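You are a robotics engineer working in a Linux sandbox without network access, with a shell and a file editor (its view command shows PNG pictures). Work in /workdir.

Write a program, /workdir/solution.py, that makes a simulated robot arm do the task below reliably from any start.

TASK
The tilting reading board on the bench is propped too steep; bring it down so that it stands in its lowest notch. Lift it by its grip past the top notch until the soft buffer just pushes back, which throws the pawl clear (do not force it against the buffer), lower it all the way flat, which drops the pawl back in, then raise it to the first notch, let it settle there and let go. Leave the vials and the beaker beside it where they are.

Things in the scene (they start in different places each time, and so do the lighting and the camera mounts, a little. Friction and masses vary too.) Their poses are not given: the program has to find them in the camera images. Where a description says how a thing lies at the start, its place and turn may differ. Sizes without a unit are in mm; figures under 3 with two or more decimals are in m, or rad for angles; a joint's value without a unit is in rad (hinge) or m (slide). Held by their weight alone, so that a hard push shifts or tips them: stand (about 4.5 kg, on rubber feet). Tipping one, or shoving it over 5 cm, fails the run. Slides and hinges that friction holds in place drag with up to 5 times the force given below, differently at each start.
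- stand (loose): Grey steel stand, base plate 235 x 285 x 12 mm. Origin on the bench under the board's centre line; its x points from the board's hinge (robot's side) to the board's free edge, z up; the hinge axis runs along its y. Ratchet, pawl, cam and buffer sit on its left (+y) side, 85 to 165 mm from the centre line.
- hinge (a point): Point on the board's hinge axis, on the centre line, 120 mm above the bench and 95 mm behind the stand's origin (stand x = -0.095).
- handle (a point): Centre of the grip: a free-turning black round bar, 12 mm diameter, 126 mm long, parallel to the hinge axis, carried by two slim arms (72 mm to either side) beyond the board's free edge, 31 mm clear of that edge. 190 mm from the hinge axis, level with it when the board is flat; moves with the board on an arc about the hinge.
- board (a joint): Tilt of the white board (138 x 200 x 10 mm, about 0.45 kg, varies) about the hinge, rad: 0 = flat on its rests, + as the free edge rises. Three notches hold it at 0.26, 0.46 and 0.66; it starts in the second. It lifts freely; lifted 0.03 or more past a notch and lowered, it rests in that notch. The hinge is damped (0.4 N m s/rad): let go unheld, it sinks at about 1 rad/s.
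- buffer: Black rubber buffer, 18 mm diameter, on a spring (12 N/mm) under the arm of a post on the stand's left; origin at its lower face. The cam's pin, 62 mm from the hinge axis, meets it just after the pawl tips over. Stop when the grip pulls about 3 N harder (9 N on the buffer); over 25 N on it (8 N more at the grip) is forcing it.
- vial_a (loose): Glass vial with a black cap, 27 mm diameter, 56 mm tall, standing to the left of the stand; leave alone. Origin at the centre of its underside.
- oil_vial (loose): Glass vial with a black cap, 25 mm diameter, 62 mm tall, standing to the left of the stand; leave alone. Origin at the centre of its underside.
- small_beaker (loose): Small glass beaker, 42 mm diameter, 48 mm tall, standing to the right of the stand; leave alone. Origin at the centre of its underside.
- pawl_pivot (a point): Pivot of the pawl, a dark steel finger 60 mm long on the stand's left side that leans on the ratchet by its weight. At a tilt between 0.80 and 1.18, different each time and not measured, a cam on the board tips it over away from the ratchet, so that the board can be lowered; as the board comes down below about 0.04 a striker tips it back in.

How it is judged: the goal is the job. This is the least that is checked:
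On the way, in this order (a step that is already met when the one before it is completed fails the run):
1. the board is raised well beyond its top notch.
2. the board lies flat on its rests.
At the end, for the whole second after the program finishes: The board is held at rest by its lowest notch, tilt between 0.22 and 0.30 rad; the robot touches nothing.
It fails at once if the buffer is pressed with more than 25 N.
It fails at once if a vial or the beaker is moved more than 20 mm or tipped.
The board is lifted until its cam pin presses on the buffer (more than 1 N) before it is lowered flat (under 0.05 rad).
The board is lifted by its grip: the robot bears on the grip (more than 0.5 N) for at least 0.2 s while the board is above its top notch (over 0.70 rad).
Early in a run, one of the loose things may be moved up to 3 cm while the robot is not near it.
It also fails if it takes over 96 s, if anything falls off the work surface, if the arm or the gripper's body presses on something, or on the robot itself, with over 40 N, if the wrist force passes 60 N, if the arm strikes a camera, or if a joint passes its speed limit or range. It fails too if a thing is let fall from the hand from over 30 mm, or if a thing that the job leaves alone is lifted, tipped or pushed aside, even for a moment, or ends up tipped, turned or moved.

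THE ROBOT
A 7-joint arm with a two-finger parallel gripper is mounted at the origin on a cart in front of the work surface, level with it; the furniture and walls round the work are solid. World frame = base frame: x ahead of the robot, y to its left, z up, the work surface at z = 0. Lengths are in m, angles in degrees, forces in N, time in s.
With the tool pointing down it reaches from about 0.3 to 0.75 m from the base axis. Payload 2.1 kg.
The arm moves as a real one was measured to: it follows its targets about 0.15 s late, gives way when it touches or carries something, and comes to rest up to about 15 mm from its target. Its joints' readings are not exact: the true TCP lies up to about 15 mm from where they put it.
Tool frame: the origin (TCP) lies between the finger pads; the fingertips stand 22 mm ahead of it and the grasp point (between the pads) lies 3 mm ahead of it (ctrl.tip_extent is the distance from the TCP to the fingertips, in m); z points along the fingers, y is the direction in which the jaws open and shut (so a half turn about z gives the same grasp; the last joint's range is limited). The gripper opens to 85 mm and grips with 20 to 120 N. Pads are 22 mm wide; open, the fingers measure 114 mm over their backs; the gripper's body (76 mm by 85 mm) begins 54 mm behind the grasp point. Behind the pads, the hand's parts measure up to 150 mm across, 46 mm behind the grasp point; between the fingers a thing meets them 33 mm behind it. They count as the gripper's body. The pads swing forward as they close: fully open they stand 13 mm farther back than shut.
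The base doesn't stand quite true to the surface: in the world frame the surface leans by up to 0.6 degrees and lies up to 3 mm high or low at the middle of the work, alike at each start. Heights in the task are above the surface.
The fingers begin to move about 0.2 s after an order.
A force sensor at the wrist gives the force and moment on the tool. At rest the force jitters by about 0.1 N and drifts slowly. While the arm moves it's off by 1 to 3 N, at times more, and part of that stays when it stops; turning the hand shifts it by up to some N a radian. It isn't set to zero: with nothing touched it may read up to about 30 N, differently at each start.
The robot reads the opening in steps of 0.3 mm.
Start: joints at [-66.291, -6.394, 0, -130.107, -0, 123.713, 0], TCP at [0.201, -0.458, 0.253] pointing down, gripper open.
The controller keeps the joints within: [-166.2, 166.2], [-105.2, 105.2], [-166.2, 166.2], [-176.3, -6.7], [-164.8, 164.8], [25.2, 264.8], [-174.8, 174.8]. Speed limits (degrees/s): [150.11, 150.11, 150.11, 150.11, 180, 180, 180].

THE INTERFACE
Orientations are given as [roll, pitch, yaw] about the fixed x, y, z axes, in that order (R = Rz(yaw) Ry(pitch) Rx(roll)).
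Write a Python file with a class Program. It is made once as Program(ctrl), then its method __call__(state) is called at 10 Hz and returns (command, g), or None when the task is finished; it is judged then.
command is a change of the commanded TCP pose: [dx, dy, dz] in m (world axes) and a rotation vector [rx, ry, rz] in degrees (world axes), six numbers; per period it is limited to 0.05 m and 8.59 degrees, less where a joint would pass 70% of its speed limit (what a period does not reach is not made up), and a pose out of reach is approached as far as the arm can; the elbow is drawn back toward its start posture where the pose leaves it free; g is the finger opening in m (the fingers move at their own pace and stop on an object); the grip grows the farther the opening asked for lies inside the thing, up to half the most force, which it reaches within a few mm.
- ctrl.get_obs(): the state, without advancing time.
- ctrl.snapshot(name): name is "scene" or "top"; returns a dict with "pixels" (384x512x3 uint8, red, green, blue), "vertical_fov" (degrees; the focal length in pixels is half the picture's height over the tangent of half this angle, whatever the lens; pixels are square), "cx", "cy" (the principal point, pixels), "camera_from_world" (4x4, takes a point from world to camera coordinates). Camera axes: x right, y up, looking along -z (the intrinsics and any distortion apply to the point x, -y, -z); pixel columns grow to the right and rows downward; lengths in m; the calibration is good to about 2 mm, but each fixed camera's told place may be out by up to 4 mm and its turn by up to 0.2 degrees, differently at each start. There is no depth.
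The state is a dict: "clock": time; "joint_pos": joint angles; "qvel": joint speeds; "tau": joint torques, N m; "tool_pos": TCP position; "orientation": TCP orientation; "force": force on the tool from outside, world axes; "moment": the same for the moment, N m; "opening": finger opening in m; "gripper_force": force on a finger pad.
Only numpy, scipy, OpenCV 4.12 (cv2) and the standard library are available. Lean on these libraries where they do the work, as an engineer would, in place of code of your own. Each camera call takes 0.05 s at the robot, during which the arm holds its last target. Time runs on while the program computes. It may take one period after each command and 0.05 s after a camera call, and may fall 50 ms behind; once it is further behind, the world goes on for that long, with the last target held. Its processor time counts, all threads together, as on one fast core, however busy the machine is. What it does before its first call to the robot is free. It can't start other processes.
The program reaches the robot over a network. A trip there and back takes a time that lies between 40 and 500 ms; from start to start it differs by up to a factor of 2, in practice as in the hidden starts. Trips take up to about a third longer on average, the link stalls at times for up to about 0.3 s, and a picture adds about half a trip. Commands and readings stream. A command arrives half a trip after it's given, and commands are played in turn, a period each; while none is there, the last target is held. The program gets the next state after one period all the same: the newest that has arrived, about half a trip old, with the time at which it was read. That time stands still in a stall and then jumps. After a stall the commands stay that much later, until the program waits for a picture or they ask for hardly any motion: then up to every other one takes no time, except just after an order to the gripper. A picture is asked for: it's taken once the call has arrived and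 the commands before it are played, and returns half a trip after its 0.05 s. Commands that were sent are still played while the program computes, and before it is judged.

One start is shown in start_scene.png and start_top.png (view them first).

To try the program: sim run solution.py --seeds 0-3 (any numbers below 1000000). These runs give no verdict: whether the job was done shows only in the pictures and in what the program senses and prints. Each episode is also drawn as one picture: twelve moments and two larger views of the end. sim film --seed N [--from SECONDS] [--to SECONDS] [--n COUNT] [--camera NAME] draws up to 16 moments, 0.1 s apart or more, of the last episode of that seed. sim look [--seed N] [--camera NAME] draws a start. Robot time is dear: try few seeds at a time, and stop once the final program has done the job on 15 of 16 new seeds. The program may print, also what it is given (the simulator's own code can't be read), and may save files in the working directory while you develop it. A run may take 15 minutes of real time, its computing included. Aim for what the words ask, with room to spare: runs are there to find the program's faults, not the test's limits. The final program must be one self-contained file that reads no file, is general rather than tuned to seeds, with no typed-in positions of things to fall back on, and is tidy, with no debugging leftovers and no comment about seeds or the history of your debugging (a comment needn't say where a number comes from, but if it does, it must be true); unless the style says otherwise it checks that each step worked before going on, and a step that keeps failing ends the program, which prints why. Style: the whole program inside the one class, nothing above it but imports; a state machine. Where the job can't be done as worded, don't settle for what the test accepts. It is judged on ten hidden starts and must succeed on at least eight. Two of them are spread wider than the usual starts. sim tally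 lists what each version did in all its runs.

```bash
cd /workdir; ls -la; sim --help; nproc; python3 --version
```

View /workdir/start_scene.png

View /workdir/start_top.png

```text
total 452
drwxr-xr-x  3 agent agent   4096 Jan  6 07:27 .
drwxr-xr-x 23 root  root    4096 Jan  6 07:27 ..
drwxr-xr-x  2 agent agent   4096 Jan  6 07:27 pics
-rw-r--r--  1 agent agent 186720 Jan  1  1970 start_scene.png
-rw-r--r--  1 agent agent 260835 Jan  1  1970 start_top.png
usage: sim [-h] {run,look,film,tally} ...

positional arguments:
  {run,look,film,tally}

options:
  -h, --help            show this help message and exit
4
Python 3.13.15
```

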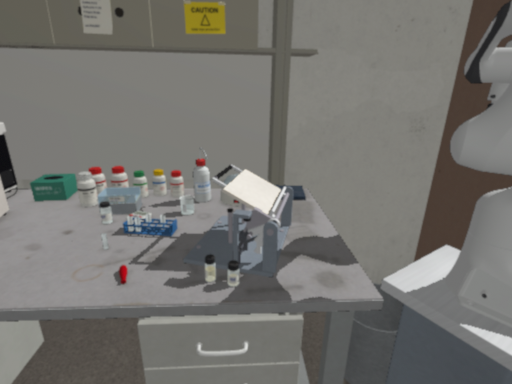

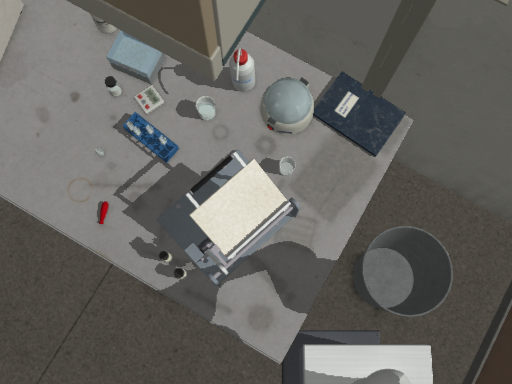

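```bash
cd /workdir; for c in run look film tally; do sim $c --help; done; ls pics; python3 -c "
import cv2,scipy,numpy;print(cv2.__version__,scipy.__version__,numpy.__version__)
for n in ['scene','top']:
    im=cv2.imread(f'start_{n}.png');print(im.shape)
a=cv2.imread('start_scene.png')[140:300,170:330];b=cv2.imread('start_top.png')[135:295,150:310]
cv2.imwrite('z.png',cv2.resize(numpy.hstack([a,b]),None,fx=5,fy=5,interpolation=cv2.INTER_CUBIC))
"; pip list 2>/dev/null
```

View /workdir/z.png

```text
usage: sim run [-h] [--seeds SEEDS] [--film] program

positional arguments:
  program

options:
  -h, --help     show this help message and exit
  --seeds SEEDS
  --film
usage: sim look [-h] [--seed SEED] [--camera CAMERA]

options:
  -h, --help       show this help message and exit
  --seed SEED
  --camera CAMERA
usage: sim film [-h] [--seed SEED] [--from START] [--to STOP] [--n N]
                [--camera CAMERA]

options:
  -h, --help       show this help message and exit
  --seed SEED
  --from START
  --to STOP
  --n N
  --camera CAMERA
usage: sim tally [-h] [program]

positional arguments:
  program

options:
  -h, --help  show this help message and exit
4.12.0 1.16.1 2.3.5
(384, 512, 3)
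(384, 512, 3)
```

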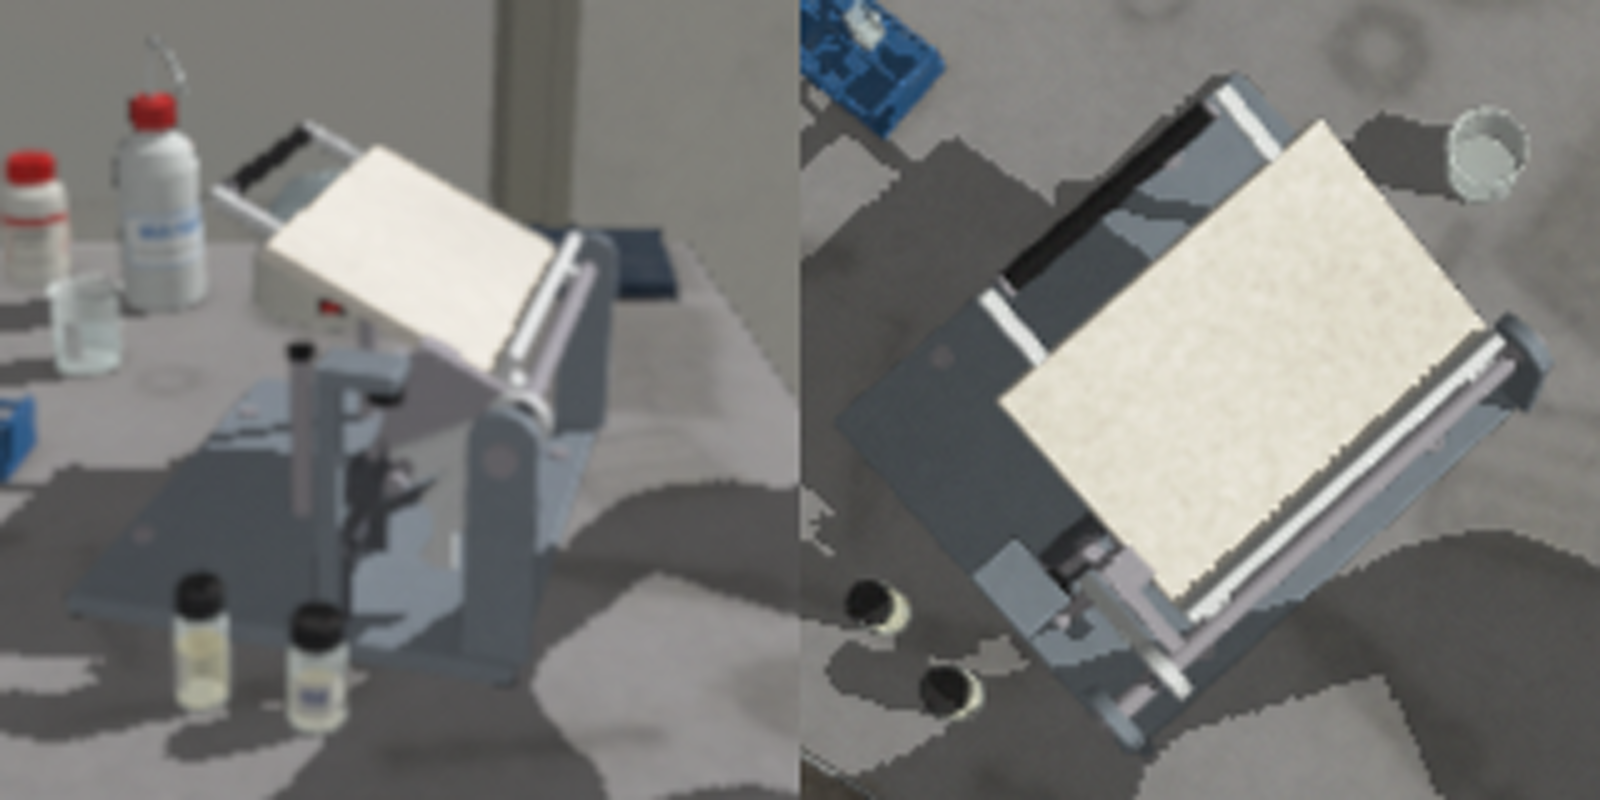

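```bash
cd /workdir; mkdir -p data; cat > grab.py <<'E'
import numpy as np, pickle, time, os
class Program:
    def __init__(s, ctrl):
        s.c=ctrl
    def __call__(s, st):
        d={n:s.c.snapshot(n) for n in ('scene','top')}
        d['state']=st
        k=len(os.listdir('data'))
        pickle.dump(d,open(f'data/g_{time.time():.3f}.pkl','wb'))
        print(st, s.c.tip_extent, s.c.get_obs()['clock'], [a for a in dir(s.c) if a[0]!='_'])
        for n in ('scene','top'): print({k:v for k,v in d[n].items() if k!='pixels'})
        return None
E
time sim run grab.py --seeds 0-1; ls data pics
```

```text
seed 0: ran (1.73 s)
  peaks (forces smoothed over 0.04 s; joint_speed as a share of its limit): {'wrist_N': 0.08, 'joint_speed': 0.0}
  printed:
    {'clock': 0.0, 'joint_pos': array([-6.62913601e+01, -6.07972506e+00,  2.77707408e-04, -1.30067140e+02,
           -1.80991415e-06,  1.23721490e+02,  2.69764420e-04]), 'qvel': array([-0.05508921, -0.01139506, -0.05688089,  0.01619567,  0.03815583,
            0.06664256, -0.0072562 ]), 'tau': array([  0.09392861, -28.07116582,   0.056572  ,  23.56772349,
             0.6619964 ,   2.5664992 ,  -0.04350337]), 'tool_pos': array([ 0.20099822, -0.45769332,  0.25090035]), 'orientation': array([179.99996783,   0.26592549, -66.29135284]), 'force': array([ 2.56910254,  4.83607064, -8.0939277 ]), 'moment': array([ 0.14642254, -0.00720806,  0.04027062]), 'gripper_force': 0.0, 'opening': 0.085428} 0.022 0.375 ['PlanningError', 'get_obs', 'snapshot', 'tip_extent']
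    {'vertical_fov': 66.56240701469163, 'cx': 257.0200864778931, 'cy': 189.07692951049435, 'camera_from_world': array([[-0.60475985, -0.7961042 , -0.0219913 ,  0.51551064],
           [ 0.27314934, -0.23327765,  0.93325826, -0.19169574],
           [-0.7481009 ,  0.55839022,  0.3585323 , -0.69493848],
           [ 0.        ,  0.        ,  0.        ,  1.        ]])}
    {'vertical_fov': 38.12111833204088, 'cx': 253.30332137070133, 'cy': 194.64063324212793, 'camera_from_world': array([[-0.00285714, -0.99999373,  0.00209328,  0.32210599],
           [ 0.978399  , -0.00236273,  0.20671189, -0.51508121],
           [-0.20670565,  0.00263866,  0.97839962, -1.35384752],
           [ 0.        ,  0.        ,  0.        ,  1.        ]])}
seed 1: ran (1.75 s)
  peaks (forces smoothed over 0.04 s; joint_speed as a share of its limit): {'wrist_N': 0.08, 'joint_speed': 0.0}
  printed:
    {'clock': 0.0, 'joint_pos': array([-6.62911851e+01, -6.07956469e+00,  3.36793274e-05, -1.30067314e+02,
            4.76203775e-05,  1.23721952e+02, -7.61004716e-05]), 'qvel': array([-0.04721536,  0.0086017 ,  0.04584878,  0.06277698,  0.04491479,
            0.02577113,  0.00817011]), 'tau': array([  0.1010419 , -28.01823618,   0.08201721,  23.63073033,
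             0.70914547,   2.58682789,  -0.04433211]), 'tool_pos': array([ 0.2009981 , -0.45769406,  0.25089828]), 'orientation': array([-179.99996373,    0.26579719,  -66.29110197]), 'force': array([ 0.69206155, -4.68290967, -2.08908598]), 'moment': array([ 0.01250146, -0.00766585,  0.00448045]), 'gripper_force': 0.0, 'opening': 0.085428} 0.022 0.3917 ['PlanningError', 'get_obs', 'snapshot', 'tip_extent']
    {'vertical_fov': 66.56240701469163, 'cx': 257.0200864778931, 'cy': 189.07692951049435, 'camera_from_world': array([[-5.72768881e-01, -8.19716602e-01, -7.07715311e-04,
             5.52317813e-01],
           [ 2.97516786e-01, -2.08691253e-01,  9.31628533e-01,
            -2.10739989e-01],
           [-7.63819069e-01,  5.33397275e-01,  3.63411305e-01,
            -6.80109900e-01],
           [ 0.00000000e+00,  0.00000000e+00,  0.00000000e+00,
             1.00000000e+00]])}
    {'vertical_fov': 38.12111833204088, 'cx': 253.30332137070133, 'cy': 194.64063324212793, 'camera_from_world': array([[-0.01902964, -0.99980409,  0.00544513,  0.30950169],
           [ 0.98301729, -0.01771535,  0.18265587, -0.47859883],
           [-0.18252363,  0.00882853,  0.98316183, -1.36475123],
           [ 0.        ,  0.        ,  0.        ,  1.        ]])}
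2 run
data:
g_1799220745.343.pkl
g_1799220745.579.pkl

pics:

real	0m31.425s
user	0m0.076s
sys	0m0.021s
```

```bash
cd /workdir; sed -i '/print/d' grab.py; time sim run grab.py --seeds 2-15 | grep -c ran; sim look --seed 1; ls data pics; cat > mont.py <<'E'
import pickle,glob,cv2,numpy as np
D=[pickle.load(open(f,'rb')) for f in sorted(glob.glob('data/g_*'))]
for n in ('scene','top'):
    ims=[d[n]['pixels'][...,::-1] for d in D[:16]]
    cv2.imwrite(f'm_{n}.png',np.vstack([np.hstack(ims[i:i+4]) for i in range(0,16,4)]))
E
python3 mont.py
```

View /workdir/m_top.png

View /workdir/m_scene.png

```text
14
picture: /workdir/pics/look_1.png
data:
g_1799220745.343.pkl
g_1799220745.579.pkl
g_1799220778.502.pkl
g_1799220782.150.pkl
g_1799220782.451.pkl
g_1799220782.884.pkl
g_1799220805.292.pkl
g_1799220812.475.pkl
g_1799220823.556.pkl
g_1799220825.860.pkl
g_1799220840.403.pkl
g_1799220849.213.pkl
g_1799220849.651.pkl
g_1799220857.948.pkl
g_1799220869.174.pkl
g_1799220879.094.pkl

pics:
look_1.png

real	2m4.828s
user	0m0.062s
sys	0m0.036s
```

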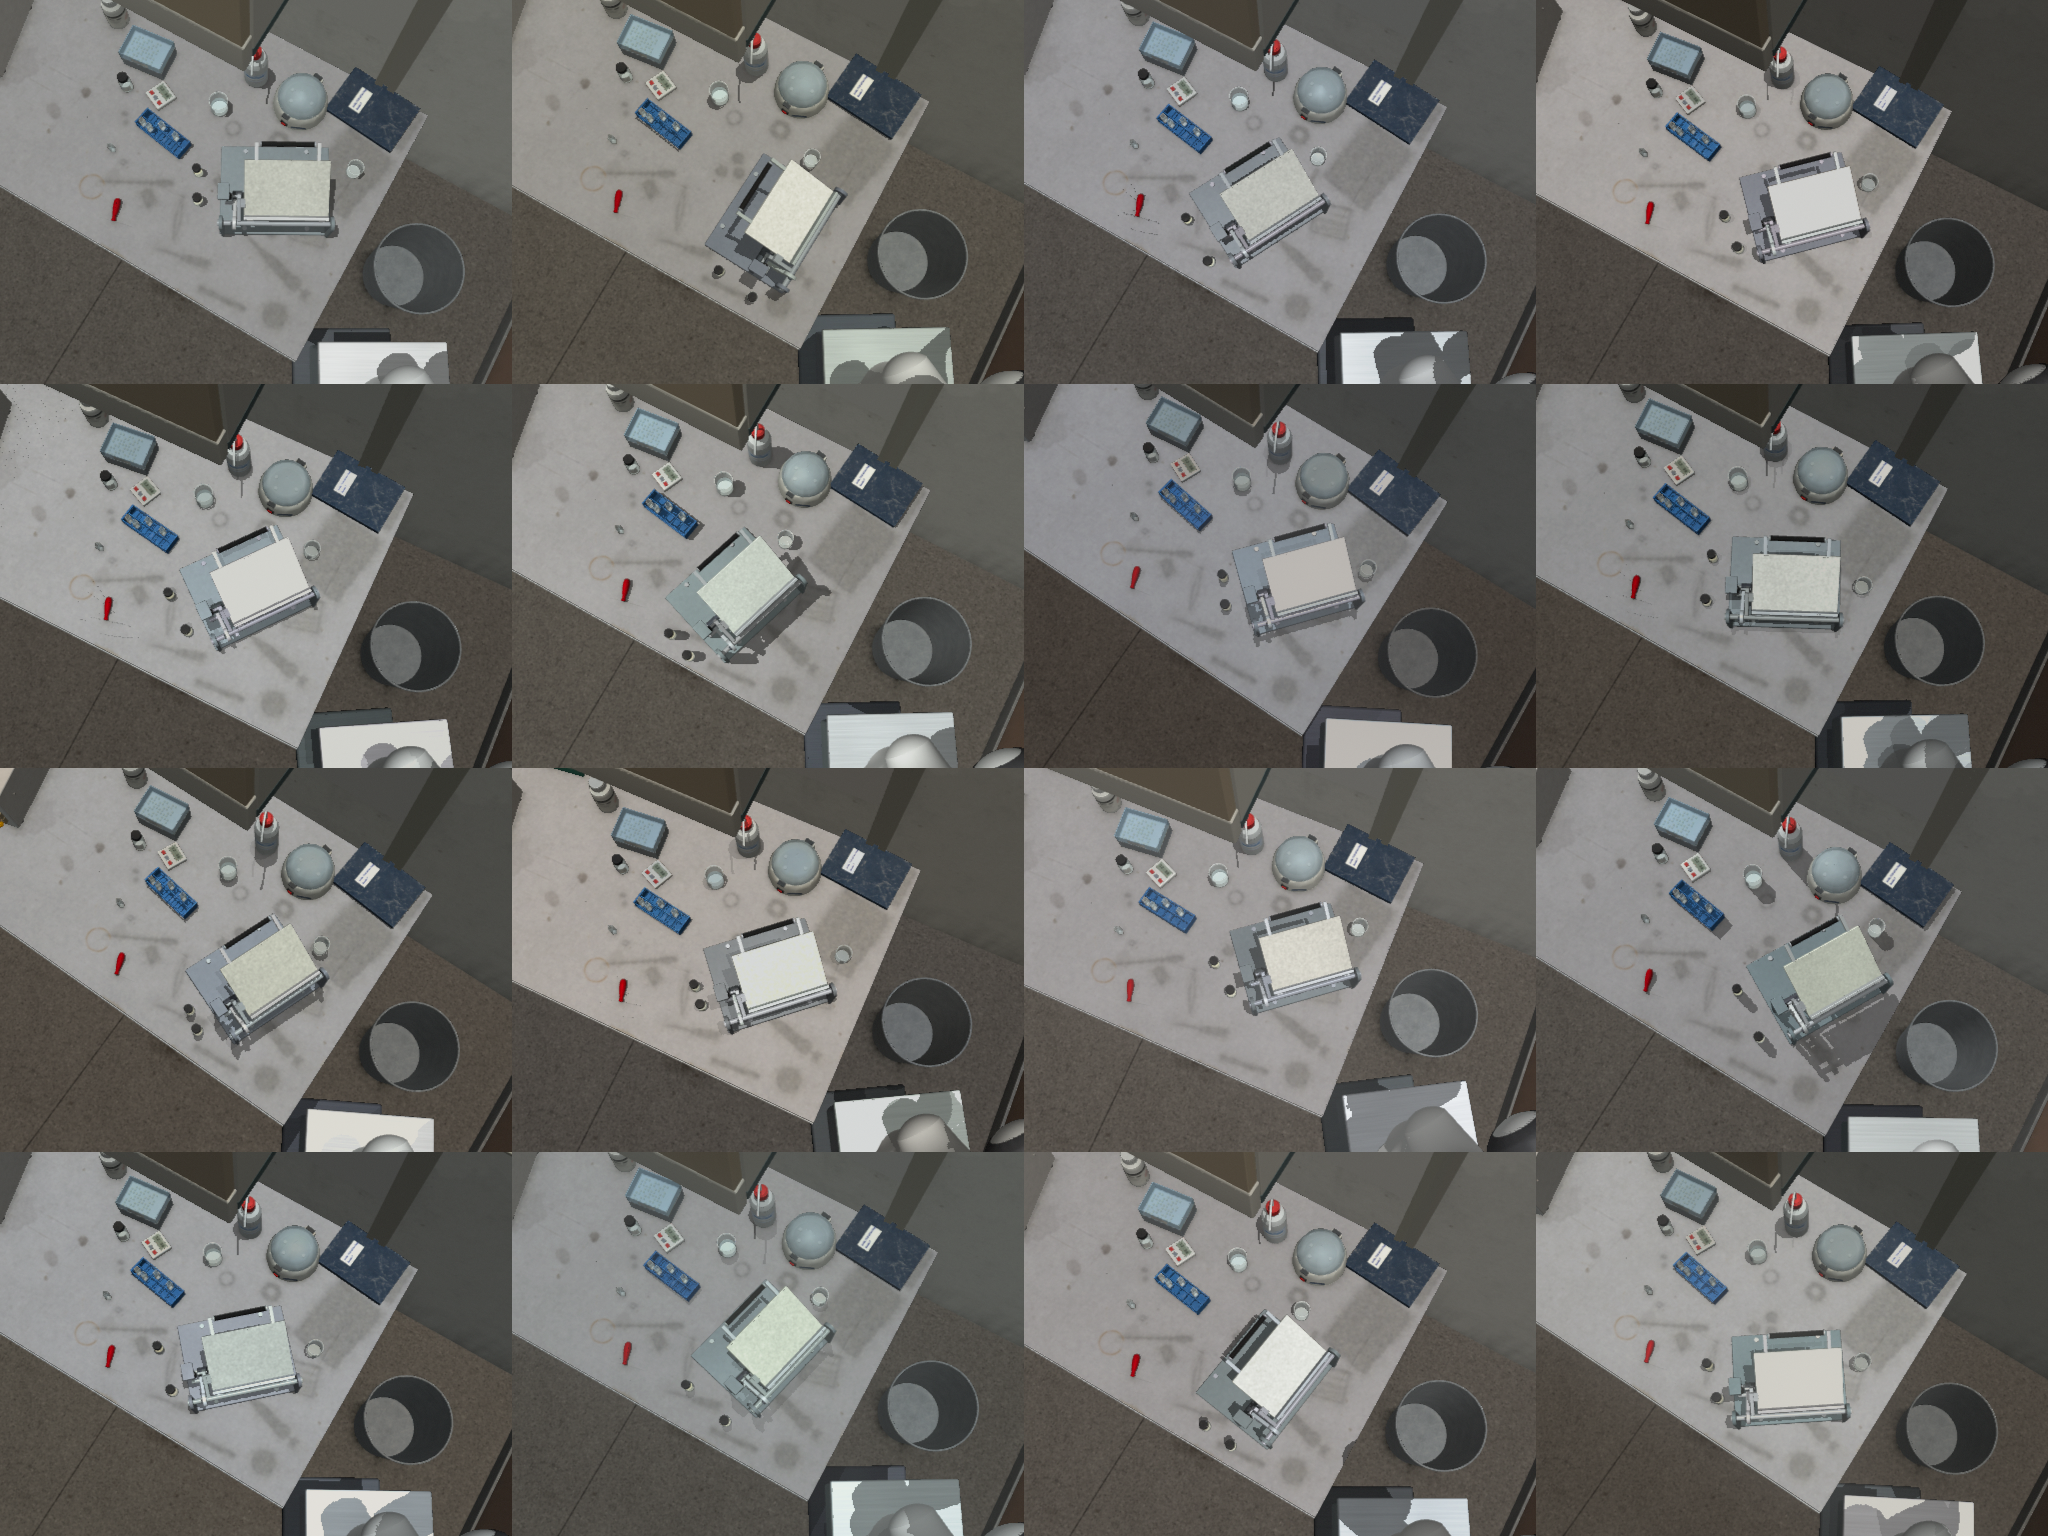

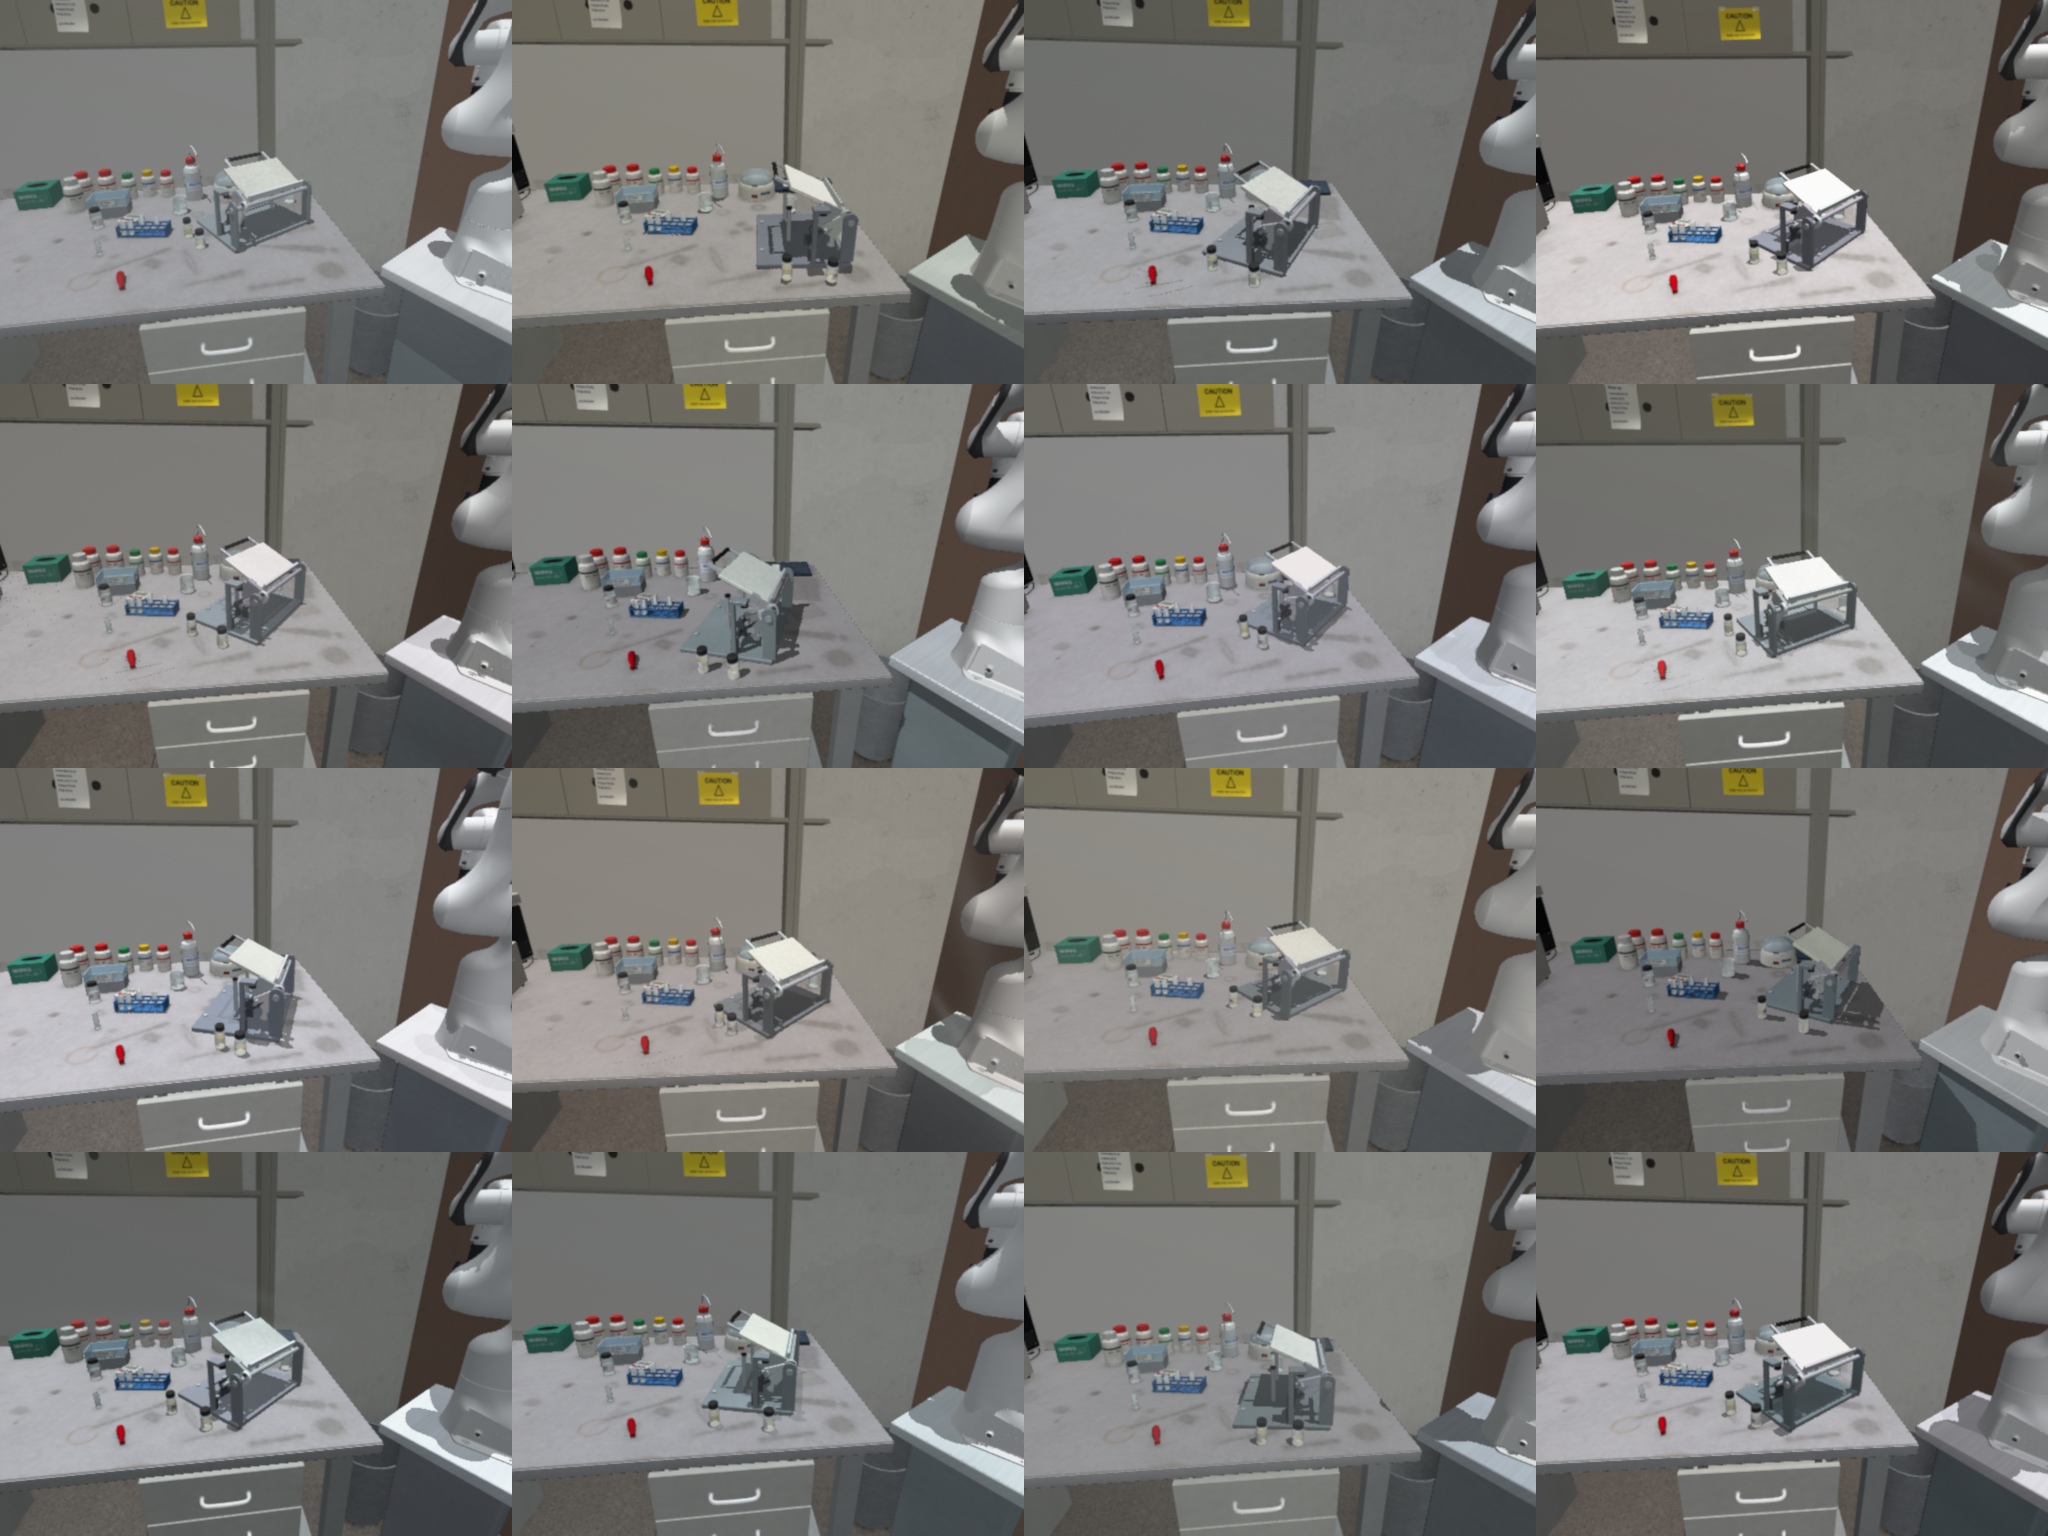

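```bash
cd /workdir; cat > vis.py <<'E'
import pickle,glob,cv2,numpy as np,time
from scipy.optimize import least_squares
from scipy.ndimage import map_coordinates
D=[pickle.load(open(f,'rb')) for f in sorted(glob.glob('data/g_*'))]
def proj(cam,P):
    T=cam['camera_from_world'];q=P@T[:3,:3].T+T[:3,3]
    f=cam['pixels'].shape[0]/2/np.tan(np.radians(cam['vertical_fov'])/2)
    return np.stack([cam['cx']+f*q[...,0]/-q[...,2],cam['cy']+f*q[...,1]/q[...,2]],-1)
def world(pose,B):
    x,y,yaw,t=pose[:4];B=np.asarray(B,float)
    u=B[...,0]*np.cos(t)-B[...,2]*np.sin(t);z=B[...,0]*np.sin(t)+B[...,2]*np.cos(t)+.12
    return np.stack([x+u*np.cos(yaw)-B[...,1]*np.sin(yaw),y+u*np.sin(yaw)+B[...,1]*np.cos(yaw),z],-1)
def coarse(cam):
    px=.004;g=cv2.cvtColor(cam['pixels'],cv2.COLOR_RGB2GRAY).astype(np.float32)
    g=cv2.GaussianBlur(g,(0,0),.8)
    xs=np.arange(.1,.9,px);ys=np.arange(-.3,.75,px)
    X,Y=np.meshgrid(xs,ys);uv=proj(cam,np.stack([X,Y,0*X+.175],-1)).astype(np.float32)
    o=cv2.remap(g,uv,None,cv2.INTER_LINEAR,borderMode=cv2.BORDER_REPLICATE)
    h=38;gx,gy=np.meshgrid(np.arange(-h,h+1)*px,np.arange(-h,h+1)*px);res=[]
    for yaw in np.radians(np.arange(-180,180,5)):
        r=(gx*np.cos(yaw)+gy*np.sin(yaw))/np.cos(.46)+.1;s=abs(-gx*np.sin(yaw)+gy*np.cos(yaw))
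        t=np.full(r.shape,.5,np.float32)
        t[(r>.015)&(r<.153)&(s<.1)]=1;t[(r>.15)&(r<.196)&(abs(s-.072)<.005)]=1;t[(abs(r-.19)<.007)&(s<.063)]=-.3
        m=((r>.005)&(r<.205)&(s<.115)).astype(np.float32)
        sc=np.nan_to_num(cv2.matchTemplate(o,t,cv2.TM_CCOEFF_NORMED,mask=m),nan=0,posinf=0,neginf=0)
        _,v,_,(i,j)=cv2.minMaxLoc(sc)
        res.append((v,xs[i+h]-.1*np.cos(.46)*np.cos(yaw),ys[j+h]-.1*np.cos(.46)*np.sin(yaw),yaw))
    return sorted(res,reverse=True)
def draw(d,pose,n,top=.005):
    c=d[n];k=6;ctr=proj(c,world(pose,[.09,0,0])).round().astype(int)-65
    im=cv2.resize(c['pixels'][ctr[1]:ctr[1]+130,ctr[0]:ctr[0]+130,::-1],None,fx=k,fy=k,interpolation=cv2.INTER_CUBIC)
    for p in [[.015,-.1,top],[.153,-.1,top],[.153,.1,top],[.015,.1,top],[.19,.063,0],[.19,-.063,0],[.19,.072,0],[.19,-.072,0],[0,.1,0],[0,-.1,0]]:
        q=(proj(c,world(pose,p))-ctr+.5)*k-.5
        cv2.circle(im,tuple(q.round().astype(int)),3,(0,0,255),-1)
    return im
if __name__=='__main__':
    P=[]
    for d in D:
        t=time.process_time();r=coarse(d['top']);v,x,y,yaw=r[0];P.append([x,y,yaw,.46])
        o=[a for a in r if np.cos(a[3]-yaw)<.9][0]
        H=world(P[-1],[.19,0,0])
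        print(np.round([v,x,y,np.degrees(yaw),o[0],time.process_time()-t],3),H.round(3),np.hypot(*H[:2]).round(3),np.degrees(np.arctan2(H[1],H[0])).round())
    cv2.imwrite('z.png',np.vstack([np.hstack([draw(D[i],P[i],n) for i in (0,1,7)]) for n in ('top','scene')]))
E
python3 vis.py
```

View /workdir/z.png

```text
[0.86  0.442 0.244 0.    0.783 1.143] [0.613 0.244 0.204] 0.659 22.0
[ 0.882  0.381  0.187 55.     0.726  1.147] [0.478 0.326 0.204] 0.579 34.0
[ 0.846  0.414  0.291 30.     0.792  1.117] [0.562 0.376 0.204] 0.676 34.0
[ 0.841  0.397  0.225 15.     0.746  1.142] [0.562 0.269 0.204] 0.623 26.0
[ 0.875  0.428  0.261 20.     0.803  1.152] [0.588 0.32  0.204] 0.669 29.0
[ 0.869  0.411  0.31  40.     0.79   1.134] [0.542 0.42  0.204] 0.685 38.0
[ 0.858  0.417  0.209 15.     0.813  1.103] [0.582 0.253 0.204] 0.634 23.0
[0.862 0.39  0.272 0.    0.826 1.101] [0.561 0.272 0.204] 0.623 26.0
[ 0.859  0.415  0.245 35.     0.785  1.101] [0.554 0.342 0.204] 0.651 32.0
[ 0.862  0.396  0.256 10.     0.802  1.099] [0.563 0.286 0.204] 0.632 27.0
[ 0.84   0.424  0.204 10.     0.732  1.129] [0.591 0.234 0.204] 0.636 22.0
[ 0.871  0.418  0.171 30.     0.788  1.132] [0.566 0.256 0.204] 0.621 24.0
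[ 0.823  0.397  0.293 15.     0.724  1.1  ] [0.562 0.337 0.204] 0.655 31.0
[ 0.862  0.441  0.241 45.     0.794  1.126] [0.561 0.361 0.204] 0.667 33.0
[ 0.852  0.402  0.251 50.     0.766  1.116] [0.512 0.382 0.204] 0.639 37.0
[0.854 0.335 0.284 5.    0.768 1.119] [0.504 0.299 0.204] 0.586 31.0
```

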